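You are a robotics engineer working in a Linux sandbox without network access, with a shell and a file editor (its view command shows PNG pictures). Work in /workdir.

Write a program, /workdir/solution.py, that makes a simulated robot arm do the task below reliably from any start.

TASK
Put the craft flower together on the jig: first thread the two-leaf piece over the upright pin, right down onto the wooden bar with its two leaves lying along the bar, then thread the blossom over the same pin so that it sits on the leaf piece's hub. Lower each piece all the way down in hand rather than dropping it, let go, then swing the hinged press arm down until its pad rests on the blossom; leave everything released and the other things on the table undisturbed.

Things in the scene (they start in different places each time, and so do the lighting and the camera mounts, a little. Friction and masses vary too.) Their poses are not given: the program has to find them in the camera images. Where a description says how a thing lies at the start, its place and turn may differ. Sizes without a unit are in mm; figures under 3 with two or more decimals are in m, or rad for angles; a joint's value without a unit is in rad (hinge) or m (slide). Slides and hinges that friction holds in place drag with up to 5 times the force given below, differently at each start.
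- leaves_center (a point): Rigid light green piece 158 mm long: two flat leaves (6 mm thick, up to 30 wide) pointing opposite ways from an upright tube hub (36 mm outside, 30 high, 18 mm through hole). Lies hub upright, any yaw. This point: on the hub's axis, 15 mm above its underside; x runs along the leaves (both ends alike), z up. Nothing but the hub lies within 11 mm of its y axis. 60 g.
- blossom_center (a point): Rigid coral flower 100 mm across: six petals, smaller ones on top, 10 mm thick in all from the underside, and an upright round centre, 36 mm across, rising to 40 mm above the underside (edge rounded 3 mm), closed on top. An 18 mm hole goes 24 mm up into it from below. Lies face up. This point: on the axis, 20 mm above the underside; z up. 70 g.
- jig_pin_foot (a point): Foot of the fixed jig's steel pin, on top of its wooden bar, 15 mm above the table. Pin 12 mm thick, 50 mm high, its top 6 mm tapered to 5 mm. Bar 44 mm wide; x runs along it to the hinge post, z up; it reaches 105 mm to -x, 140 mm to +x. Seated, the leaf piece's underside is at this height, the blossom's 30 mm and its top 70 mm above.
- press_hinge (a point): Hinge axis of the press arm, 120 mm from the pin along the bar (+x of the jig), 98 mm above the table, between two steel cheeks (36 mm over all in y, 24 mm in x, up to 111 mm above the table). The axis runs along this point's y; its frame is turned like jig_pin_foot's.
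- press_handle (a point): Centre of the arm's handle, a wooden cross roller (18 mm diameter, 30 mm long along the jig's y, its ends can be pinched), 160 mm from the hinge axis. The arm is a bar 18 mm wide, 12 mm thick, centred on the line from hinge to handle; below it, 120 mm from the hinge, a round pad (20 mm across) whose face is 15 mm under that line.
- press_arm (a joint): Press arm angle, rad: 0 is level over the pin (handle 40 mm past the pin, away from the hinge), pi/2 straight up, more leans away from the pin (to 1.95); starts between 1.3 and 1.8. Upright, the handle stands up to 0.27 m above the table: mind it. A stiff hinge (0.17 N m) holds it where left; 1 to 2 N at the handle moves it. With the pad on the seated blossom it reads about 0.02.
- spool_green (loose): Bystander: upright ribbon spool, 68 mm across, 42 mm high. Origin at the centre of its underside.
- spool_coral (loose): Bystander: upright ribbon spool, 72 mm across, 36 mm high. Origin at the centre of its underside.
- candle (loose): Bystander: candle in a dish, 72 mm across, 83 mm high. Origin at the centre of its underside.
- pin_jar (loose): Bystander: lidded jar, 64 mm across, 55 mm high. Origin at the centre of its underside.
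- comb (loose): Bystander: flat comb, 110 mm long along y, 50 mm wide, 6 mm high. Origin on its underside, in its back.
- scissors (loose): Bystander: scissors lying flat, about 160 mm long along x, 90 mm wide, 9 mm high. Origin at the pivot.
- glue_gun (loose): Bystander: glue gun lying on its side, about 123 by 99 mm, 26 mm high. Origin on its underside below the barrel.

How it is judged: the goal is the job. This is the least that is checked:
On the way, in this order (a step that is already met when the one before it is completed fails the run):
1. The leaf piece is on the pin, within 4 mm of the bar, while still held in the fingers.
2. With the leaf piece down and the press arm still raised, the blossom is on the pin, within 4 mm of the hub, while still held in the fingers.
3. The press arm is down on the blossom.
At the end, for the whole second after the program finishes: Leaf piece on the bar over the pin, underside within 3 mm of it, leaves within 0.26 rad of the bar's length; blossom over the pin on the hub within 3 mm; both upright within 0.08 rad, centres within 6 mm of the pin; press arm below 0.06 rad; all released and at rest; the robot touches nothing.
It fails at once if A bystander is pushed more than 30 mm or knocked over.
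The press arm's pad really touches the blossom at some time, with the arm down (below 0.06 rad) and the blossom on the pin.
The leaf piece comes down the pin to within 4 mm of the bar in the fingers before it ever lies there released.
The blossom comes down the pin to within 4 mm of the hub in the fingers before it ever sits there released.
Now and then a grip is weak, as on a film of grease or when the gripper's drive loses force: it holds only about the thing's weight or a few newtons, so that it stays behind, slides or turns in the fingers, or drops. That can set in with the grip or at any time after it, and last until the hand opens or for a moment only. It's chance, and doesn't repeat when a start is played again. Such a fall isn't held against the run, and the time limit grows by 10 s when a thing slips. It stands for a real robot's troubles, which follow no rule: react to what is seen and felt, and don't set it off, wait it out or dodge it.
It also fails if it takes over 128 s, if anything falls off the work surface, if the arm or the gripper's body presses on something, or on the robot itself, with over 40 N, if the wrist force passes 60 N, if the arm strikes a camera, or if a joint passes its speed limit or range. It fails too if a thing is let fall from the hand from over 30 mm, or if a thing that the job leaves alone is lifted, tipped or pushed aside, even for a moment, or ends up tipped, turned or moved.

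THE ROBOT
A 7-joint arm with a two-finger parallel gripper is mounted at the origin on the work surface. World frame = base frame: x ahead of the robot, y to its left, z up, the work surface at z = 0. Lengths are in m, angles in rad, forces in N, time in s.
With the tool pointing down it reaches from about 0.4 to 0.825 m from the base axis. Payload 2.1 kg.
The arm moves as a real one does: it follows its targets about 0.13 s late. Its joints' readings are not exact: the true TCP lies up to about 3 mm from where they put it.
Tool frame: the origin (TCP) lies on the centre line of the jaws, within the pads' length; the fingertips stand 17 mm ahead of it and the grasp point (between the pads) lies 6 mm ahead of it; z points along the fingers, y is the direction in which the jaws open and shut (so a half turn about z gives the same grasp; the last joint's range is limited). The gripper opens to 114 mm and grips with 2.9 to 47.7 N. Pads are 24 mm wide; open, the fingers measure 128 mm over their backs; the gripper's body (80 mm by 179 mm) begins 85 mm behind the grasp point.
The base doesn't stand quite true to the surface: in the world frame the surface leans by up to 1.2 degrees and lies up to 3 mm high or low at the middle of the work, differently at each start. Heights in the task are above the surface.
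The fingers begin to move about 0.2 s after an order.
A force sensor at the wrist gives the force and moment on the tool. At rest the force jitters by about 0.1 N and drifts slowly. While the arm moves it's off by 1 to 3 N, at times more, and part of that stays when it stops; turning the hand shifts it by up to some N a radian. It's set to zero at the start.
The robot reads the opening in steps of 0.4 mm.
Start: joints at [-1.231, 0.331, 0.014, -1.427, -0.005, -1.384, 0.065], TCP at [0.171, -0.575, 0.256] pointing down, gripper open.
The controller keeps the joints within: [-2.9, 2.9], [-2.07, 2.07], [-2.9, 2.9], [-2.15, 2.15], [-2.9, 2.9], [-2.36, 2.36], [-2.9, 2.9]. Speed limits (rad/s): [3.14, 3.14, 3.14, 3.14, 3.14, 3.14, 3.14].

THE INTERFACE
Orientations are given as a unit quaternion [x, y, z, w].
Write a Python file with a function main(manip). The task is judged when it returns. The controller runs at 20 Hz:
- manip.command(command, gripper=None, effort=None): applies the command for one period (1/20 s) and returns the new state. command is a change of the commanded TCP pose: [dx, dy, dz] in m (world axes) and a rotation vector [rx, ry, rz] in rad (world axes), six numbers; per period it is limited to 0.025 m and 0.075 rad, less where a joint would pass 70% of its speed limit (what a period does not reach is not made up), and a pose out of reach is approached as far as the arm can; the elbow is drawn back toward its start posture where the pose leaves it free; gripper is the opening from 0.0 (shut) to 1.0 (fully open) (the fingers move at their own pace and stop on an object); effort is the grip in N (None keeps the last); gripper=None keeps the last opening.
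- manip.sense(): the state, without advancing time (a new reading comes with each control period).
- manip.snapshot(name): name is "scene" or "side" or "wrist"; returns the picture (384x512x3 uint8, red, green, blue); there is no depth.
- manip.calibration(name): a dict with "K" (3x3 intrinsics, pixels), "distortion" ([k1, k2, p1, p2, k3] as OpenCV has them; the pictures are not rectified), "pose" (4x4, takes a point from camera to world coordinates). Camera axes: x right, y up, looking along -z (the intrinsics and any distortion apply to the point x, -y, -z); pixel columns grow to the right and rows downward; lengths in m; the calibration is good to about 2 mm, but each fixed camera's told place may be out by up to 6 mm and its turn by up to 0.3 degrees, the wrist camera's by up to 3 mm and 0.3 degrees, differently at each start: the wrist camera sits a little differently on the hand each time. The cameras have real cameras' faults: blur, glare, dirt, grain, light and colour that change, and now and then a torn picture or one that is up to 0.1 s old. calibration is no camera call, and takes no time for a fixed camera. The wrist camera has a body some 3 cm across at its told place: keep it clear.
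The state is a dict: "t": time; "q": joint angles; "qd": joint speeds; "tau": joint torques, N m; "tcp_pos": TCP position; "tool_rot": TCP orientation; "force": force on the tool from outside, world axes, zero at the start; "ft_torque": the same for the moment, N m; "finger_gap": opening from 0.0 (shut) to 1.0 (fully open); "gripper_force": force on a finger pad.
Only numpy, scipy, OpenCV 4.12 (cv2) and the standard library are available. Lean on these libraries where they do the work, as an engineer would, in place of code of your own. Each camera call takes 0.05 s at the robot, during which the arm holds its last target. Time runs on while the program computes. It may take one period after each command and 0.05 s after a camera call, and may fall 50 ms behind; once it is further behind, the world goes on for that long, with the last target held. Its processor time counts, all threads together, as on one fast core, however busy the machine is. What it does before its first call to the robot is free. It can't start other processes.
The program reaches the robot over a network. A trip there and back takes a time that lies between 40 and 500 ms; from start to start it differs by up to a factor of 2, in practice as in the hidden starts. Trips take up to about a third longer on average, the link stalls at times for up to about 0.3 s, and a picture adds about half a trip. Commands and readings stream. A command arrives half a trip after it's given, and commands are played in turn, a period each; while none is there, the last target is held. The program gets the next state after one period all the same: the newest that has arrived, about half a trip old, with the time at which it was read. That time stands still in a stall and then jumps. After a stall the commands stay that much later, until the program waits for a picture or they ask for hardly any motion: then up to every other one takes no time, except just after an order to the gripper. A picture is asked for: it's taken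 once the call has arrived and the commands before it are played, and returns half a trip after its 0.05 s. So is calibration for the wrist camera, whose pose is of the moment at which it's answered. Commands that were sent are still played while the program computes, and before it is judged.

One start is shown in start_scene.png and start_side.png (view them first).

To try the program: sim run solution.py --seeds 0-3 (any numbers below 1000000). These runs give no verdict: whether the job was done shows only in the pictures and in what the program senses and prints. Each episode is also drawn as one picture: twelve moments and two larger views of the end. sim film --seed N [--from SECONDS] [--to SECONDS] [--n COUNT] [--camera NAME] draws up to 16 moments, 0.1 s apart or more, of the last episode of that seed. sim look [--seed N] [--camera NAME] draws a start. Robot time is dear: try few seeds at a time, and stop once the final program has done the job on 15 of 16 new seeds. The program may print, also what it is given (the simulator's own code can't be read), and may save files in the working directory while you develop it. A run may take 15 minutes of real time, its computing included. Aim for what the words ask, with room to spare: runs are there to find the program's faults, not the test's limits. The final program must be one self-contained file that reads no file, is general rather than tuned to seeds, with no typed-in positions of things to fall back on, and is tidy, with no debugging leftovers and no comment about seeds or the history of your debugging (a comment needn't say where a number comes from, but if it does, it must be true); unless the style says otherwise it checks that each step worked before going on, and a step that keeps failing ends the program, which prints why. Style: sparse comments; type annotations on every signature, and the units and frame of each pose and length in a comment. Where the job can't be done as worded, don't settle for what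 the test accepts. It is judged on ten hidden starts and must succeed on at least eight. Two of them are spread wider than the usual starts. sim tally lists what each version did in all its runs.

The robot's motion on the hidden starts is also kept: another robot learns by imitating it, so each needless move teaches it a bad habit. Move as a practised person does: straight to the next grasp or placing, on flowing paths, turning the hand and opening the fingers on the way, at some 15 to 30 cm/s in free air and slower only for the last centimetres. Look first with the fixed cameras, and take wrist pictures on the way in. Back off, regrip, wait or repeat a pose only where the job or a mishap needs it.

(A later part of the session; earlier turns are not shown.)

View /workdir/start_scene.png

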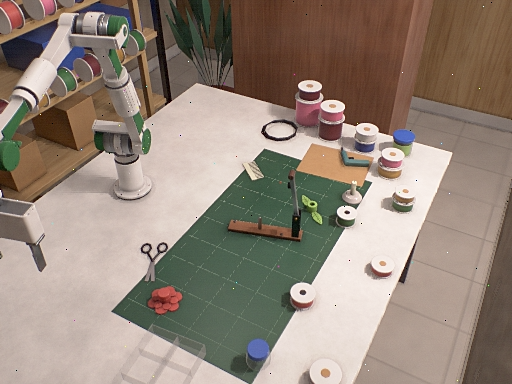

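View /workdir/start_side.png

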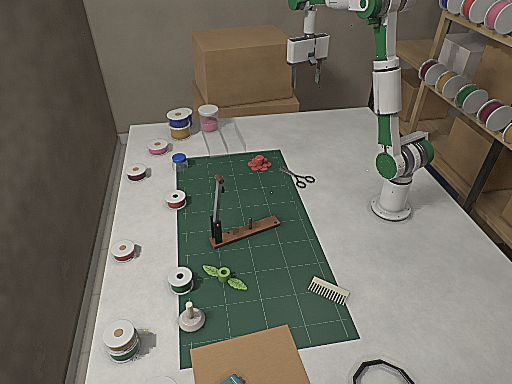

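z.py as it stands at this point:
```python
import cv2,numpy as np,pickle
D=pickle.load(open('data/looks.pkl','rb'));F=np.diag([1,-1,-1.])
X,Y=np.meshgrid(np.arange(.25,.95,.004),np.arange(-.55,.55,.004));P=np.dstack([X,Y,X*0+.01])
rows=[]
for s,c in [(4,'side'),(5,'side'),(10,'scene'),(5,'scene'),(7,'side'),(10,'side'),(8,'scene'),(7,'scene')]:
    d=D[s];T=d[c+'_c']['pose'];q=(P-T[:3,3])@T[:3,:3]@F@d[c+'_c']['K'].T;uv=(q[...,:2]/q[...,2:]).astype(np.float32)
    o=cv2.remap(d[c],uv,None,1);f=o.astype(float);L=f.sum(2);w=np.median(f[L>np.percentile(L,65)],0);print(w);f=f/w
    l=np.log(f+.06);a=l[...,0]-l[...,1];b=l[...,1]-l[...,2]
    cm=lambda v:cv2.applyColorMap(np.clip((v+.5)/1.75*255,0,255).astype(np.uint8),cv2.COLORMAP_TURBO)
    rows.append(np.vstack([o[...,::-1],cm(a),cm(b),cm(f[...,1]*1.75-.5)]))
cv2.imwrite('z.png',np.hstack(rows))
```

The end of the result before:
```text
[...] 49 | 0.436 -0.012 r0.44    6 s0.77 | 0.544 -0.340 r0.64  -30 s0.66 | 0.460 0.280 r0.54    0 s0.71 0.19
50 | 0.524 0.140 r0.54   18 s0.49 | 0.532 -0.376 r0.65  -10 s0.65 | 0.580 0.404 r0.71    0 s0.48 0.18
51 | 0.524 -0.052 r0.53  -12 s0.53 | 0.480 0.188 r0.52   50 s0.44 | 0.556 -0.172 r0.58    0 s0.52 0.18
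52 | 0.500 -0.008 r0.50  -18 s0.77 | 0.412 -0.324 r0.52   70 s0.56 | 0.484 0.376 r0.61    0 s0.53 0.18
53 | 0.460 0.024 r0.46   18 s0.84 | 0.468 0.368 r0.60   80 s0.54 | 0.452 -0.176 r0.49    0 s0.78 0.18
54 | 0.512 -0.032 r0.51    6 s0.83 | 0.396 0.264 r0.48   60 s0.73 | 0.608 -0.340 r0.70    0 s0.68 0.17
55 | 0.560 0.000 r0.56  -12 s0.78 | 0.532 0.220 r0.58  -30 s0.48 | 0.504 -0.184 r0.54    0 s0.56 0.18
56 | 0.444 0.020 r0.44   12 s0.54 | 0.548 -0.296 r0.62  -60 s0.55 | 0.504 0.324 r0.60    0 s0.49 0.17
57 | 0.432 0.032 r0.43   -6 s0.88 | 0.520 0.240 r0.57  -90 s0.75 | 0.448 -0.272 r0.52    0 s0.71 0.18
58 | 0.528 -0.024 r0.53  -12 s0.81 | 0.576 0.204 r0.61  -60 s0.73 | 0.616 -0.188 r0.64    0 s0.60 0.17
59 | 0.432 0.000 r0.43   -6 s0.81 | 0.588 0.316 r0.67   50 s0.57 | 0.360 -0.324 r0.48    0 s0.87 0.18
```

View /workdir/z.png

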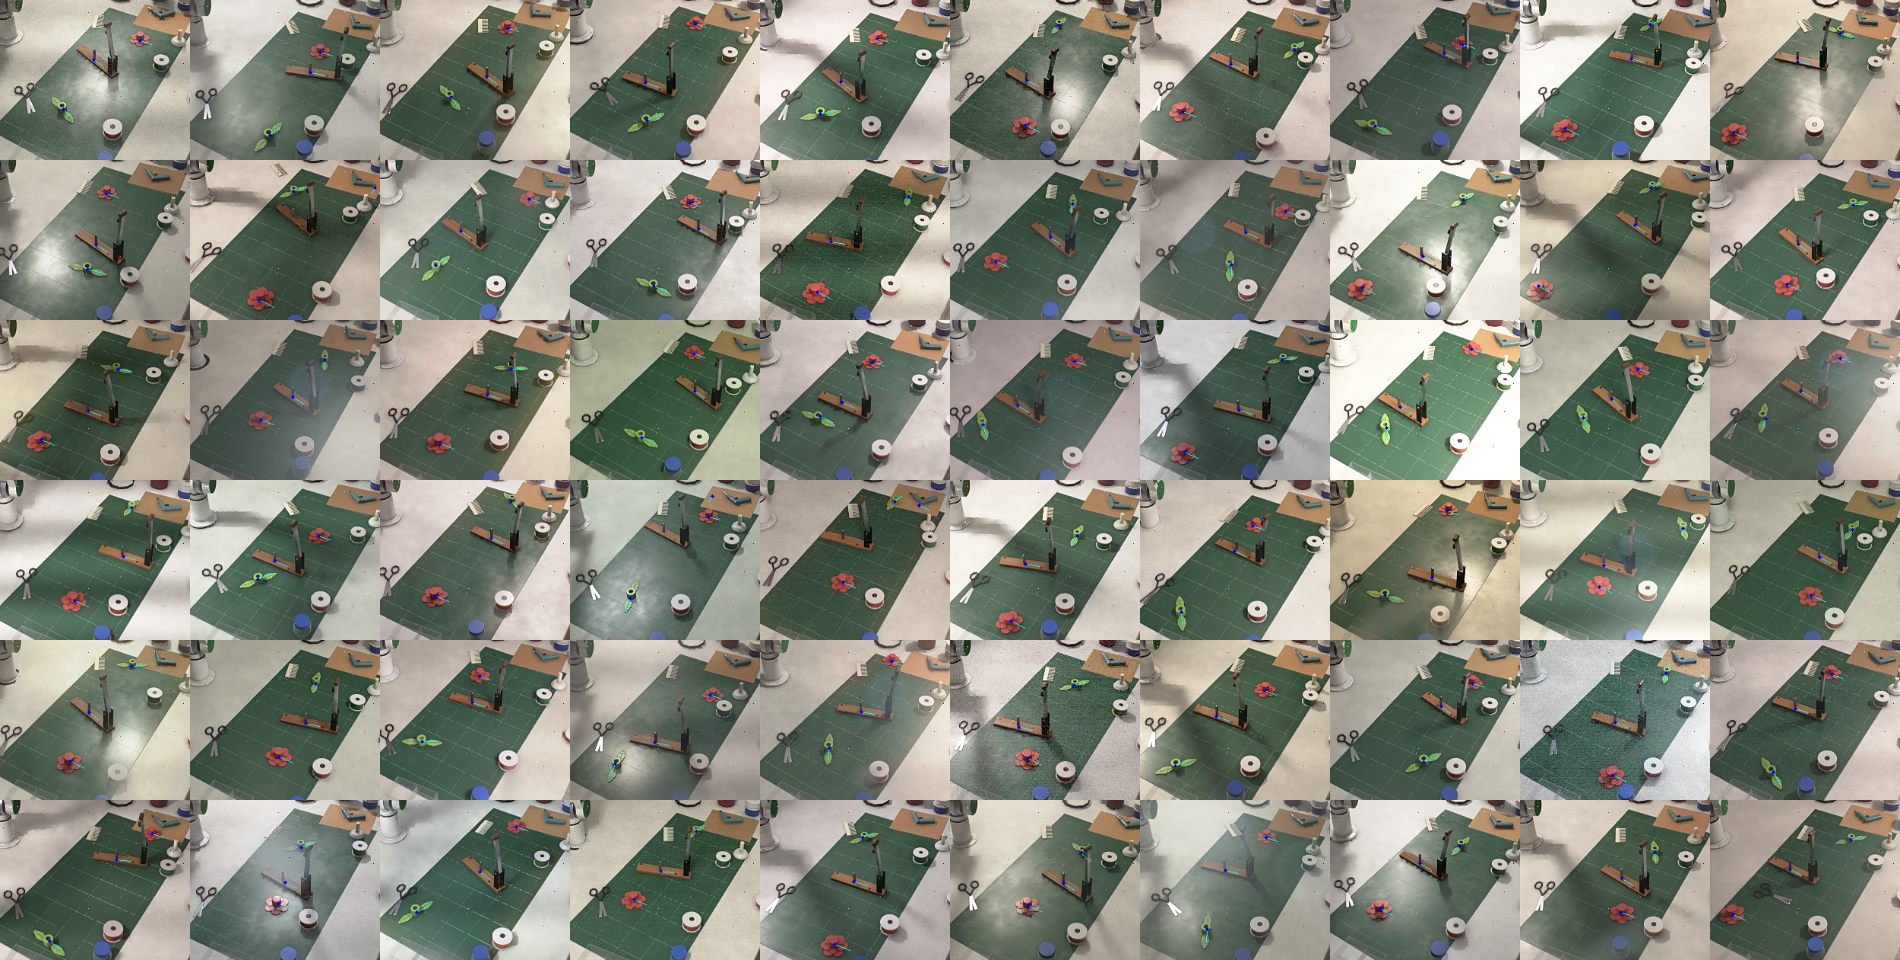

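```bash
cd /workdir; cat > explore_tail.py <<'E'
import pickle,time
def hand_pose(c):
    p=pose_of(c[:3],[0,0,c[3]]);return p@pose_of([0,0,0],[0,-c[4],0])@np.diag([1,-1,-1,1.])
def sp(s):
    return pose_of(s['tcp_pos'],Rotation.from_quat(s['tool_rot']).as_rotvec())
def main(manip):
    cv2.setNumThreads(1)
    L=[];d={'log':L,'pics':[]};s=manip.sense();cmd=sp(s);cur=np.r_[cmd[:3,3],yaw_of(cmd),0];V=[];d['s0']=s
    for n in('scene','side','wrist'):
        d[n]=manip.snapshot(n);c=d[n+'_c']=manip.calibration(n)
        if n!='wrist':
            v=View(d[n].astype(np.float32),c['K'],c['distortion'],c['pose']);v.rgb/=table_white(v.colours(table_grid(0,.02)));V.append(v)
    j=search(V,woodness,box(BAR_X,(-.022,.022),[0]),.01,np.radians(np.arange(-90,90,6)))[0]
    l=search(V,leafness,ring(1,0)*[.075,.016,0],.008,np.radians(np.arange(-90,90,10)))[0]
    b=search(V,coralness,ring(.046,0),.008,[0])[0]
    def step(T,g=None):
        nonlocal cmd
        s=manip.command(np.r_[T[:3,3]-cmd[:3,3],Rotation.from_matrix(T[:3,:3]@cmd[:3,:3].T).as_rotvec()],g,20);cmd=T;L.append((T,s,g))
    def go(*W,v=.22):
        nonlocal cur
        S=[cur]*9
        for w in W:
            w=np.array(w);n=int(max(np.linalg.norm((w-cur)[:3])/v,abs(w-cur)[3]/1.2)*20)+1;S+=list(np.linspace(cur,w,n+1)[1:]);cur=w
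        S=np.array(S+[cur]*8);k=np.hanning(11)[1:-1];k/=k.sum()
        for c in np.array([np.convolve(x,k,'valid') for x in S.T]).T: step(hand_pose(c))
    def pic(n):
        im=manip.snapshot('wrist');d['pics'].append((n,im,manip.sense(),len(L)))
    def hold(n,g=None):
        for i in range(n): step(cmd,g)
    lx,ly=l[:2,3];az=np.arctan2(ly,lx);y=az+wrap(yaw_of(l)-az,np.pi)
    go([lx,ly,.09,y,0]);pic('leaf');hold(10);pic('leaf')
    go([lx,ly,.036,y,0],v=.08);pic('leaf');hold(30,0.)
    go([lx,ly,.115,y,0]);pic('held')
    sd=np.sign(apply(np.linalg.inv(j),l[:3,3])[1]);jy=yaw_of(j)+.5
    for o in(.07,.035):
        p=apply(j,[-.02,sd*o,0]);go([*p[:2],.115,jy if sd>0 else jy-1.1,0]);pic('jig')
    go([lx,ly,.115,y,0]);go([lx,ly,.037,y,0],v=.08);go([lx,ly,.033,y,0],v=.004);hold(6);hold(15,.7)
    bx,by=b[:2,3];y=np.arctan2(by,bx)
    go([lx,ly,.33,cur[3],0],[bx,by,.33,y,0],[bx,by,.1,y,0]);pic('blossom')
    go([bx,by,.042,y,0],v=.08);hold(20,0.);pic('blossom');go([bx,by,.06,y,0]);pic('blossom');go([bx,by,.042,y,0],v=.04);hold(12,.7)
    d.update(j=j,l=l,b=b);pickle.dump(d,open('data/e_%d.pkl'%(j[0,3]*1000),'wb'))
E
cat lib.py explore_tail.py > explore.py; sim run explore.py --seeds 1; sim run explore.py --seeds 2; ls data
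cat > z.py <<'E'
import cv2,numpy as np,pickle,glob
I=[]
for f in sorted(glob.glob('data/e_*')):
    P=pickle.load(open(f,'rb'))['pics'];I+=[P[i][1][...,::-1] for i in(0,3,4,5,6,8)]
cv2.imwrite('z.png',np.vstack([np.hstack(I[i:i+3]) for i in range(0,len(I),3)]))
E
python3 z.py
```

View /workdir/z.png

```text
seed 1: ran (33.12 s, 0.19 s of it while the program computed)
  peaks (forces smoothed over 0.04 s; joint_speed as a share of its limit): {'wrist_N': 9.68, 'joint_speed': 0.23}
seed 1 drawn, picture: /workdir/pics/film_3_1.png
1 run
seed 2: ran (32.71 s, 0.14 s of it while the program computed)
  peaks (forces smoothed over 0.04 s; joint_speed as a share of its limit): {'wrist_N': 21.19, 'joint_speed': 0.37}
seed 2 drawn, picture: /workdir/pics/film_4_2.png
1 run
e_564.pkl
e_580.pkl
g0_14385.pkl
g1_14827.pkl
looks.pkl
```

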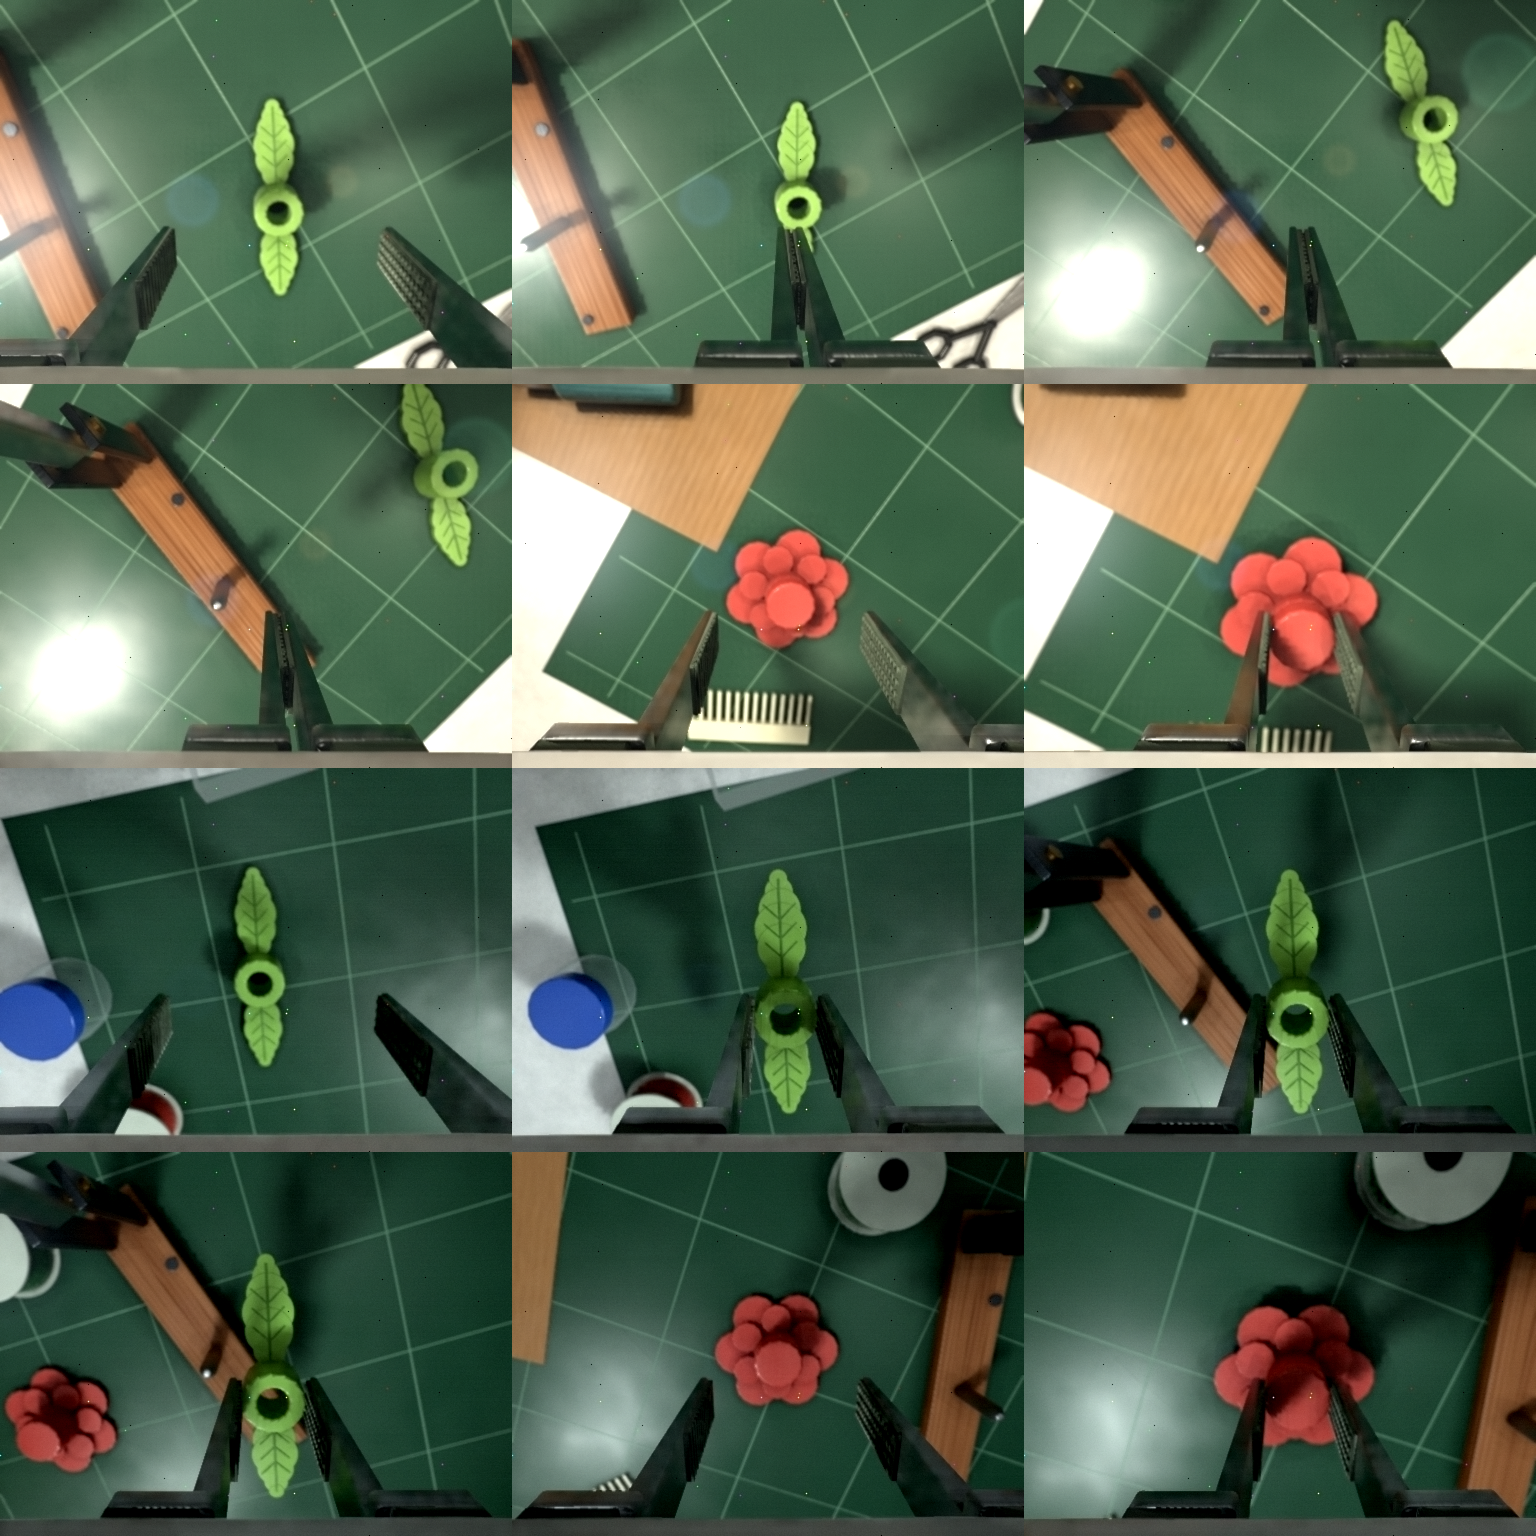

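```bash
cd /workdir; cat > t2.py <<'E'
from explore import *
import glob
np.set_printoptions(precision=1,suppress=True,linewidth=170)
Q=[];TT=[];I=[]
for f in sorted(glob.glob('data/e_*')):
    d=pickle.load(open(f,'rb'));L=d['log'];print(f,len(L),[p[3] for p in d['pics']])
    HE=np.linalg.inv(sp(d['s0']))@d['wrist_c']['pose'];print('HE',HE[:3,3]*1e3)
    for n,im,s,i in d['pics']: print(n,'t %.2f (%.2f) next %.2f'%(s['t'],L[i-1][1]['t'],L[min(i,len(L)-1)][1]['t']),(s['tcp_pos']-L[i-1][0][:3,3])*1e3,Rotation.from_matrix(sp(s)[:3,:3]@L[i-1][0][:3,:3].T).as_rotvec()*1e3,s['force'],'gap %.1f'%(s['finger_gap']*114))
    a=d['pics'][0][3];b=d['pics'][2][3];c=[i for i,x in enumerate(L) if x[2]==.7][0]
    for i in [*range(a-4,a+10,2),*range(b,b+46,2),*range(c-26,c+14,2)]:
        T,s,g=L[i];print(i,'%.2f'%s['t'],T[:3,3]*1e3,(s['tcp_pos']-T[:3,3])*1e3,s['force'],g,'%.1f %.1f'%(s['finger_gap']*114,s['gripper_force']))
    Q+=[x[1]['q'] for x in L[::8]];TT+=[sp(x[1]) for x in L[::8]]
    for k,o in((2,d['l']),(6,d['b'])):
        c=d['wrist_c'];v=View(d['pics'][k][1],c['K'],c['distortion'],sp(d['pics'][k][2])@HE)
        X,Y=np.meshgrid(np.arange(-90,90,.25),np.arange(-60,60,.25));im=v.colours(apply(o,np.dstack([X,Y,X*0+5])/1e3))[...,::-1].copy();im[::40,::2]=255;im[::2,::40]=255;I.append(im)
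cv2.imwrite('z.png',np.vstack([np.hstack(I[:2]),np.hstack(I[2:])]))
def fk(q,p):
    T=pose_of([0,0,p[0]],[0,0,q[0]])@pose_of([p[4],0,0],[0,q[1],0])@pose_of([0,0,0],[0,0,q[2]])@pose_of([p[5],0,p[1]],[0,-q[3],0])@pose_of([p[6],0,0],[0,0,q[4]])@pose_of([0,0,p[2]],[0,-q[5],0])@pose_of([p[7],0,p[3]],[0,0,q[6]]);return T
r=least_squares(lambda p:np.concatenate([fk(q,p)[:3,3]-T[:3,3] for q,T in zip(Q,TT)]),[.23,.45,.45,.3,0,0,0,0])
np.set_printoptions(precision=4);print(r.x,r.fun.std());print(np.linalg.inv(fk(Q[0],r.x))@TT[0]);print(np.min(Q,0),np.max(Q,0))
E
python3 t2.py
```

View /workdir/z.png

```text
data/e_564.pkl 462 [57, 67, 90, 137, 157, 170, 377, 421, 432]
HE [  77.2  -11.4 -160.7]
leaf t 5.51 (4.88) next 5.56 [-3.9 -2.6  4.7] [-9.4 -4.8 -2.4] [-0.7  0.2  0.1] gap 114.2
leaf t 6.60 (6.00) next 6.67 [-3.6 -2.5  4.6] [-8.7 -4.7 -2.2] [-0.3  0.  -0. ] gap 114.2
leaf t 8.37 (7.74) next 8.43 [-3.7 -2.5  4.7] [-8.8 -4.8 -2.2] [-0.2  0.3 -0. ] gap 114.2
held t 11.39 (10.73) next 11.45 [-3.9 -2.5  3.8] [-8.4 -3.7 -2.2] [-0.3 -0.1 -0.1] gap 0.4
jig t 13.03 (12.42) next 13.08 [-3.5 -2.6  5.6] [-9.7 -2.9 -5. ] [ 0.1  0.  -0.2] gap 0.4
jig t 14.30 (13.68) next 14.32 [-3.4 -1.5  4.6] [-9.6 -1.2 -0. ] [ 0.4  0.  -0. ] gap 0.4
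blossom t 25.35 (24.65) next 25.38 [-3.2 -2.1  5.3] [  1.1 -11.1  -1.9] [-0.7  0.4 -0.5] gap 79.9
blossom t 28.12 (27.55) next 28.17 [-3.7 -2.6  4.5] [ 0.4 -9.8 -2.2] [-0.3  0.5 -1. ] gap 35.8
blossom t 29.32 (28.67) next 29.34 [-3.7 -2.5  4.1] [ 0.1 -9.4 -2.2] [-0.4  0.4 -1.4] gap 35.8
53 4.72 [ 485.9 -186.6   91.1] [-60.7 -72.5  36.1] [1.2 0.3 0.6] None 114.2 0.0
55 4.82 [ 487.9 -184.2   90.1] [-52.2 -62.4  31.7] [ 1.1  1.7 -0.3] None 114.2 0.0
57 5.56 [ 488. -184.   90.] [-3.8 -2.7  4.7] [-0.5  0.4  0.2] None 114.2 0.0
59 5.67 [ 488. -184.   90.] [-3.8 -2.8  4.6] [-0.2  0.1 -0.1] None 114.2 0.0
61 5.77 [ 488. -184.   90.] [-3.7 -2.8  4.6] [-0.2  0.   0.2] None 114.2 0.0
63 5.87 [ 488. -184.   90.] [-3.7 -2.8  4.6] [-0.3  0.1  0.2] None 114.2 0.0
65 5.97 [ 488. -184.   90.] [-3.6 -2.7  4.6] [-0.4  0.2  0.1] None 114.2 0.0
90 8.43 [ 488. -184.   36.] [-3.7 -2.5  4.7] [0.  0.1 0.1] 0.0 114.2 0.0
92 8.54 [ 488. -184.   36.] [-3.7 -2.5  4.6] [-0.   0.2 -0. ] 0.0 114.2 0.0
94 8.62 [ 488. -184.   36.] [-3.7 -2.5  4.6] [ 0.   0.1 -0. ] 0.0 114.2 0.0
96 8.75 [ 488. -184.   36.] [-3.7 -2.5  4.6] [-0.1  0.1 -0.2] 0.0 114.2 0.0
98 8.85 [ 488. -184.   36.] [-3.7 -2.5  4.5] [-0.1  0.2 -0. ] 0.0 114.2 0.0
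100 8.94 [ 488. -184.   36.] [-4.1 -2.4  4.4] [ 0.   0.2 -0.2] 0.0 114.2 0.0
102 9.04 [ 488. -184.   36.] [-4.6 -2.3  4. ] [ 0.1  0.  -0. ] 0.0 107.7 0.0
104 9.14 [ 488. -184.   36.] [-5.  -2.1  3.7] [ 0.3 -0.2 -0.2] 0.0 94.8 0.0
106 9.24 [ 488. -184.   36.] [-5.3 -2.   3.7] [ 0.   0.2 -0.3] 0.0 81.4 0.0
108 9.35 [ 488. -184.   36.] [-4.7 -2.2  4. ] [0.3 0.3 0.2] 0.0 67.0 0.0
110 9.44 [ 488. -184.   36.] [-4.3 -2.3  4.3] [0.2 0.1 0.1] 0.0 54.4 0.0
112 9.53 [ 488. -184.   36.] [-4.2 -2.4  4.4] [-0.1 -0.1  0.2] 0.0 41.9 0.1
114 9.62 [ 488. -184.   36.] [-4.2 -2.4  4.8] [-0.2  0.6  5.8] 0.0 30.8 13.7
116 9.74 [ 488. -184.   36.] [-2.4 -2.1  5.7] [0.8 0.7 3.5] 0.0 13.7 2.2
118 9.84 [ 488. -184.   36.] [-1.4 -2.6  5.8] [-0.   0.4  6.3] 0.0 2.7 3.3
120 9.95 [ 488. -184.   36.] [-1.2 -2.5  5.9] [0.3 1.3 5.5] None 0.4 3.0
122 10.03 [ 488.  -184.    37.1] [-1.2 -2.5  4.8] [0.3 1.4 5.6] None 0.4 3.0
124 10.14 [ 488.  -184.    43.2] [-1.2 -2.4 -1.3] [0.3 1.3 5.5] None 0.4 3.0
126 10.24 [ 488.  -184.    56.8] [ -1.2  -2.5 -14.9] [0.4 1.2 5.6] None 0.4 3.0
128 10.32 [ 488.  -184.    75.5] [ -1.2  -2.5 -33.6] [0.4 1.2 5.4] None 0.4 3.0
130 10.44 [ 488.  -184.    94.2] [ -1.2  -2.5 -52.3] [0.5 1.2 5.3] None 0.4 2.9
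132 10.54 [ 488.  -184.   107.8] [ -1.7  -2.7 -65.8] [0.9 0.3 1.3] None 0.4 0.9
134 10.60 [ 488.  -184.   113.9] [ -3.9  -2.6 -71.7] [ 0.2  0.1 -0.7] None 0.4 0.0
231 17.40 [ 488. -184.   36.] [-3.7 -2.6  6.3] [-0.1  0.4 -0.1] None 0.4 0.0
233 17.50 [ 488.  -184.    35.6] [-3.8 -2.6  6.4] [0.2 0.2 1.1] None 0.4 0.7
235 17.61 [ 488.  -184.    35.2] [-3.8 -2.6  6.7] [0.1 0.2 2.2] None 0.4 1.1
237 17.70 [ 488.  -184.    34.8] [-3.7 -2.6  7.1] [-0.   0.3  3.4] None 0.4 1.9
239 17.78 [ 488.  -184.    34.4] [-3.7 -2.6  7.4] [-0.8  0.7  5.7] None 0.4 3.0
241 17.89 [ 488. -184.   34.] [-3.7 -2.6  7.8] [-1.1  1.1  7.6] None 0.4 3.9
243 18.00 [ 488.  -184.    33.6] [-3.7 -2.6  8.1] [-1.4  1.3  9.6] None 0.4 4.9
245 18.08 [ 488.  -184.    33.3] [-3.7 -2.6  8.4] [-1.6  1.6 11.1] None 0.4 5.6
247 18.19 [ 488.  -184.    33.1] [-3.7 -2.6  8.6] [-2.   1.8 13.1] None 0.4 6.6
249 18.30 [ 488. -184.   33.] [-3.7 -2.6  8.6] [-2.6  2.4 15.2] None 0.4 7.5
251 18.40 [ 488. -184.   33.] [-3.7 -2.6  8.6] [-3.   2.6 16.8] None 0.4 8.4
253 18.50 [ 488. -184.   33.] [-3.7 -2.6  8.6] [-3.5  3.1 18.4] None 0.4 9.2
255 18.59 [ 488. -184.   33.] [-3.7 -2.6  8.5] [-3.7  3.1 19.6] None 0.4 9.8
257 18.71 [ 488. -184.   33.] [-3.7 -2.6  8.5] [-3.9  3.3 20.4] 0.7 0.4 10.2
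259 18.81 [ 488. -184.   33.] [-3.7 -2.6  8.5] [-4.   3.2 20.5] 0.7 0.4 10.2
261 18.89 [ 488. -184.   33.] [-3.7 -2.6  8.5] [-4.   3.3 20.6] 0.7 0.4 10.2
263 18.97 [ 488. -184.   33.] [-3.7 -2.6  8.5] [-3.9  3.4 20.5] 0.7 0.4 10.3
265 18.97 [ 488. -184.   33.] [-3.7 -2.6  8.5] [-3.9  3.4 20.5] 0.7 0.4 10.3
267 19.19 [ 488. -184.   33.] [-3.7 -2.6  8.5] [-3.9  3.3 20.7] 0.7 0.4 10.3
269 19.30 [ 488. -184.   33.] [-2.6 -2.3  8.4] [-1.3  3.7 18.6] 0.7 4.2 9.3
data/e_580.pkl 497 [58, 68, 91, 138, 174, 187, 412, 456, 467]
HE [  77.2  -11.1 -160.8]
leaf t 5.28 (4.74) next 5.33 [-1.7 -1.1  2.7] [-3.3  5.3 -0.3] [-0.9 -0.2 -0.3] gap 114.2
leaf t 6.24 (5.78) next 6.33 [-1.8 -2.1  2.2] [-3.3  6.4 -0.7] [-0.9 -0.1  0. ] gap 114.2
leaf t 7.96 (7.42) next 8.01 [-1.6 -2.2  2.4] [-3.6  5.6 -0.8] [-0.5 -0.3  0.1] gap 114.2
held t 10.84 (10.28) next 10.89 [-2.7 -2.2  1.5] [-3.1  8.7 -1.3] [-0.7 -0.1 -0.6] gap 34.6
jig t 13.17 (12.63) next 13.20 [-1.2 -1.8  3.5] [-6.6 -4.2  2.3] [ 0.3  1.7 -0.1] gap 34.6
jig t 14.36 (13.81) next 14.40 [-1.6 -1.1  2.1] [-6.1 -2.7  1.2] [-0.1  1.1 -0.4] gap 34.6
blossom t 26.15 (25.61) next 26.19 [-1.5 -1.3  3.6] [-2.9 -7.5  1.7] [-0.1  1.6 -0.3] gap 79.9
blossom t 28.93 (28.35) next 28.98 [-1.8 -2.1  2.1] [-3.3 -5.9 -0.8] [ 0.2  1.8 -0.7] gap 35.4
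blossom t 30.01 (29.48) next 30.06 [-1.8 -2.2  1.7] [-3.5 -5.5 -0.7] [ 0.3  2.1 -0.5] gap 35.4
54 4.58 [ 601.1 -313.7   91.1] [-75.1 -42.   29.4] [ 0.  -1.3  1.3] None 114.2 0.0
56 4.69 [ 603.8 -312.1   90.1] [-58.8 -32.2  23.2] [ 0.9 -2.  -1.3] None 114.2 0.0
58 5.33 [ 604. -312.   90.] [-2.  -2.   2.6] [-1.  -0.1 -0. ] None 114.2 0.0
60 5.42 [ 604. -312.   90.] [-2.7 -3.7  2.5] [-1.  -1.2 -0.4] None 114.2 0.0
62 5.53 [ 604. -312.   90.] [-2.9 -3.   2.3] [-0.4 -0.1  0.3] None 114.2 0.0
64 5.62 [ 604. -312.   90.] [-3.3 -3.3  2.2] [-0.9 -0.   0. ] None 114.2 0.0
66 5.73 [ 604. -312.   90.] [-3.3 -3.2  2.2] [-0.9  0.1  0.1] None 114.2 0.0
91 8.01 [ 604. -312.   36.] [-1.6 -2.2  2.4] [-0.5 -0.2  0.3] 0.0 114.2 0.0
93 8.10 [ 604. -312.   36.] [-1.6 -2.2  2.3] [-0.6 -0.3  0.3] 0.0 114.2 0.0
95 8.17 [ 604. -312.   36.] [-1.7 -2.2  2.3] [-0.4 -0.2  0.2] 0.0 114.2 0.0
97 8.27 [ 604. -312.   36.] [-1.7 -2.2  2.3] [-0.6 -0.2  0.1] 0.0 114.2 0.0
99 8.40 [ 604. -312.   36.] [-1.7 -2.2  2.2] [-0.4 -0.3  0.3] 0.0 114.2 0.0
101 8.51 [ 604. -312.   36.] [-1.8 -2.1  2.1] [-0.6 -0.3  0.3] 0.0 110.4 0.0
103 8.61 [ 604. -312.   36.] [-1.9 -2.1  2. ] [-0.6 -0.1  0.2] 0.0 98.2 0.0
105 8.69 [ 604. -312.   36.] [-2. -2.  2.] [-0.7 -0.3  0.1] 0.0 87.1 0.0
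107 8.78 [ 604. -312.   36.] [-2.  -2.   1.9] [-0.6 -0.1  0.1] 0.0 74.6 0.0
109 8.90 [ 604. -312.   36.] [-2.1 -1.9  1.8] [-0.7 -0.2  0.3] 0.0 59.0 0.0
111 9.00 [ 604. -312.   36.] [-2.2 -1.9  1.8] [-0.7 -0.2  0.2] 0.0 45.3 0.0
113 9.10 [ 604. -312.   36.] [-1.1 -2.3  1.7] [-0.5 -0.5  0.3] 0.0 34.6 20.0
115 9.21 [ 604. -312.   36.] [-1.2 -2.3  1.7] [-0.6 -0.5  0.5] 0.0 34.6 20.0
117 9.29 [ 604. -312.   36.] [-1.2 -2.3  1.7] [-0.6 -0.1  0.7] 0.0 34.6 20.0
119 9.38 [ 604. -312.   36.] [-1.4 -2.3  1.7] [-0.8 -0.6  0.7] 0.0 34.6 20.0
121 9.50 [ 604. -312.   36.] [-1.7 -2.1  1.8] [-0.4 -0.4  0.2] None 34.6 20.0
123 9.60 [ 604.  -312.    37.1] [-1.9 -2.1  0.7] [-0.4 -0.3  0.3] None 34.6 20.0
125 9.71 [ 604.  -312.    43.2] [-1.9 -2.  -5.4] [-0.4 -0.2  0. ] None 34.6 20.0
127 9.77 [ 604.  -312.    56.8] [ -2.   -2.1 -19. ] [-0.4 -0.3  0. ] None 34.6 20.0
129 9.90 [ 604.  -312.    75.5] [ -2.   -2.  -37.7] [-0.7 -0.4 -0.5] None 34.6 20.0
131 9.99 [ 604.  -312.    94.2] [ -2.1  -1.9 -56.2] [-0.8 -0.3 -0.9] None 34.6 20.0
133 10.10 [ 604.  -312.   107.8] [ -2.7  -1.6 -68.2] [ 0.5 -0.3 -1.6] None 34.6 20.0
135 10.21 [ 604.  -312.   113.9] [ -3.7  -1.1 -63.5] [-0.3 -0.8  0.1] None 34.6 20.0
265 18.30 [ 604. -312.   36.] [-1.7 -2.2  3.2] [-0.3 -0.3 -0.5] None 34.6 20.0
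267 18.39 [ 604.  -312.    35.6] [-1.7 -2.2  3.2] [-0.3 -0.4 -0.5] None 34.6 20.0
269 18.51 [ 604.  -312.    35.2] [-1.9 -2.2  3.1] [-0.9 -0.3 -0.4] None 34.6 20.0
271 18.61 [ 604.  -312.    34.8] [-1.9 -2.1  3.1] [-0.6 -0.1 -0.6] None 34.6 20.0
273 18.70 [ 604.  -312.    34.4] [-1.9 -2.1  3.3] [-0.8  0.   1.6] None 34.6 20.0
275 18.81 [ 604. -312.   34.] [-1.6 -2.3  3.6] [-1.1  0.4  4.1] None 34.6 20.0
277 18.88 [ 604.  -312.    33.6] [-1.5 -2.4  4. ] [-1.3  0.3  5.1] None 34.6 20.0
279 18.99 [ 604.  -312.    33.3] [-1.4 -2.5  4.3] [-1.5  0.5  5.8] None 34.6 20.0
281 19.10 [ 604.  -312.    33.1] [-1.4 -2.6  4.5] [-1.6  0.7  6.5] None 34.6 20.0
283 19.20 [ 604. -312.   33.] [-1.3 -2.6  4.6] [-1.9  0.5  7.5] None 34.6 20.0
285 19.30 [ 604. -312.   33.] [-1.1 -2.7  4.5] [-1.9  0.6  8.1] None 34.6 20.0
287 19.40 [ 604. -312.   33.] [-1.1 -2.8  4.5] [-1.8  0.7  8.8] None 34.6 20.0
289 19.48 [ 604. -312.   33.] [-1.  -2.8  4.5] [-2.1  0.5  9.1] None 34.6 20.0
291 19.61 [ 604. -312.   33.] [-0.9 -2.8  4.5] [-2.2  0.7  9.5] 0.7 34.6 20.0
293 19.70 [ 604. -312.   33.] [-0.9 -2.8  4.5] [-2.1  0.7  9.5] 0.7 34.6 20.0
295 19.80 [ 604. -312.   33.] [-0.9 -2.8  4.5] [-2.1  0.7  9.6] 0.7 34.6 20.0
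297 19.91 [ 604. -312.   33.] [-0.9 -2.8  4.5] [-2.2  0.6  9.4] 0.7 34.6 20.0
299 20.00 [ 604. -312.   33.] [-0.9 -2.8  4.5] [-2.2  0.9  9.4] 0.7 34.6 20.0
301 20.09 [ 604. -312.   33.] [-0.9 -2.8  4.5] [-2.1  0.8  9.4] 0.7 34.6 20.0
303 20.21 [ 604. -312.   33.] [-0.1 -3.   2.9] [-1.   0.4  0.7] 0.7 43.0 0.0
[ 3.3875  0.5498  0.4734  3.5281  0.0672 -0.0348  0.0478  0.0666] 0.011510710215755865
[[-1.     -0.     -0.     -0.0269]
 [ 0.     -1.     -0.     -0.0523]
 [-0.     -0.      1.      0.0006]
 [ 0.      0.      0.      1.    ]]
[-1.2326  0.047  -0.1211 -1.9227 -0.114  -1.5981  0.0651] [ 0.6392  0.6644  0.3489 -1.106   0.0657 -0.8453  1.3645]
```

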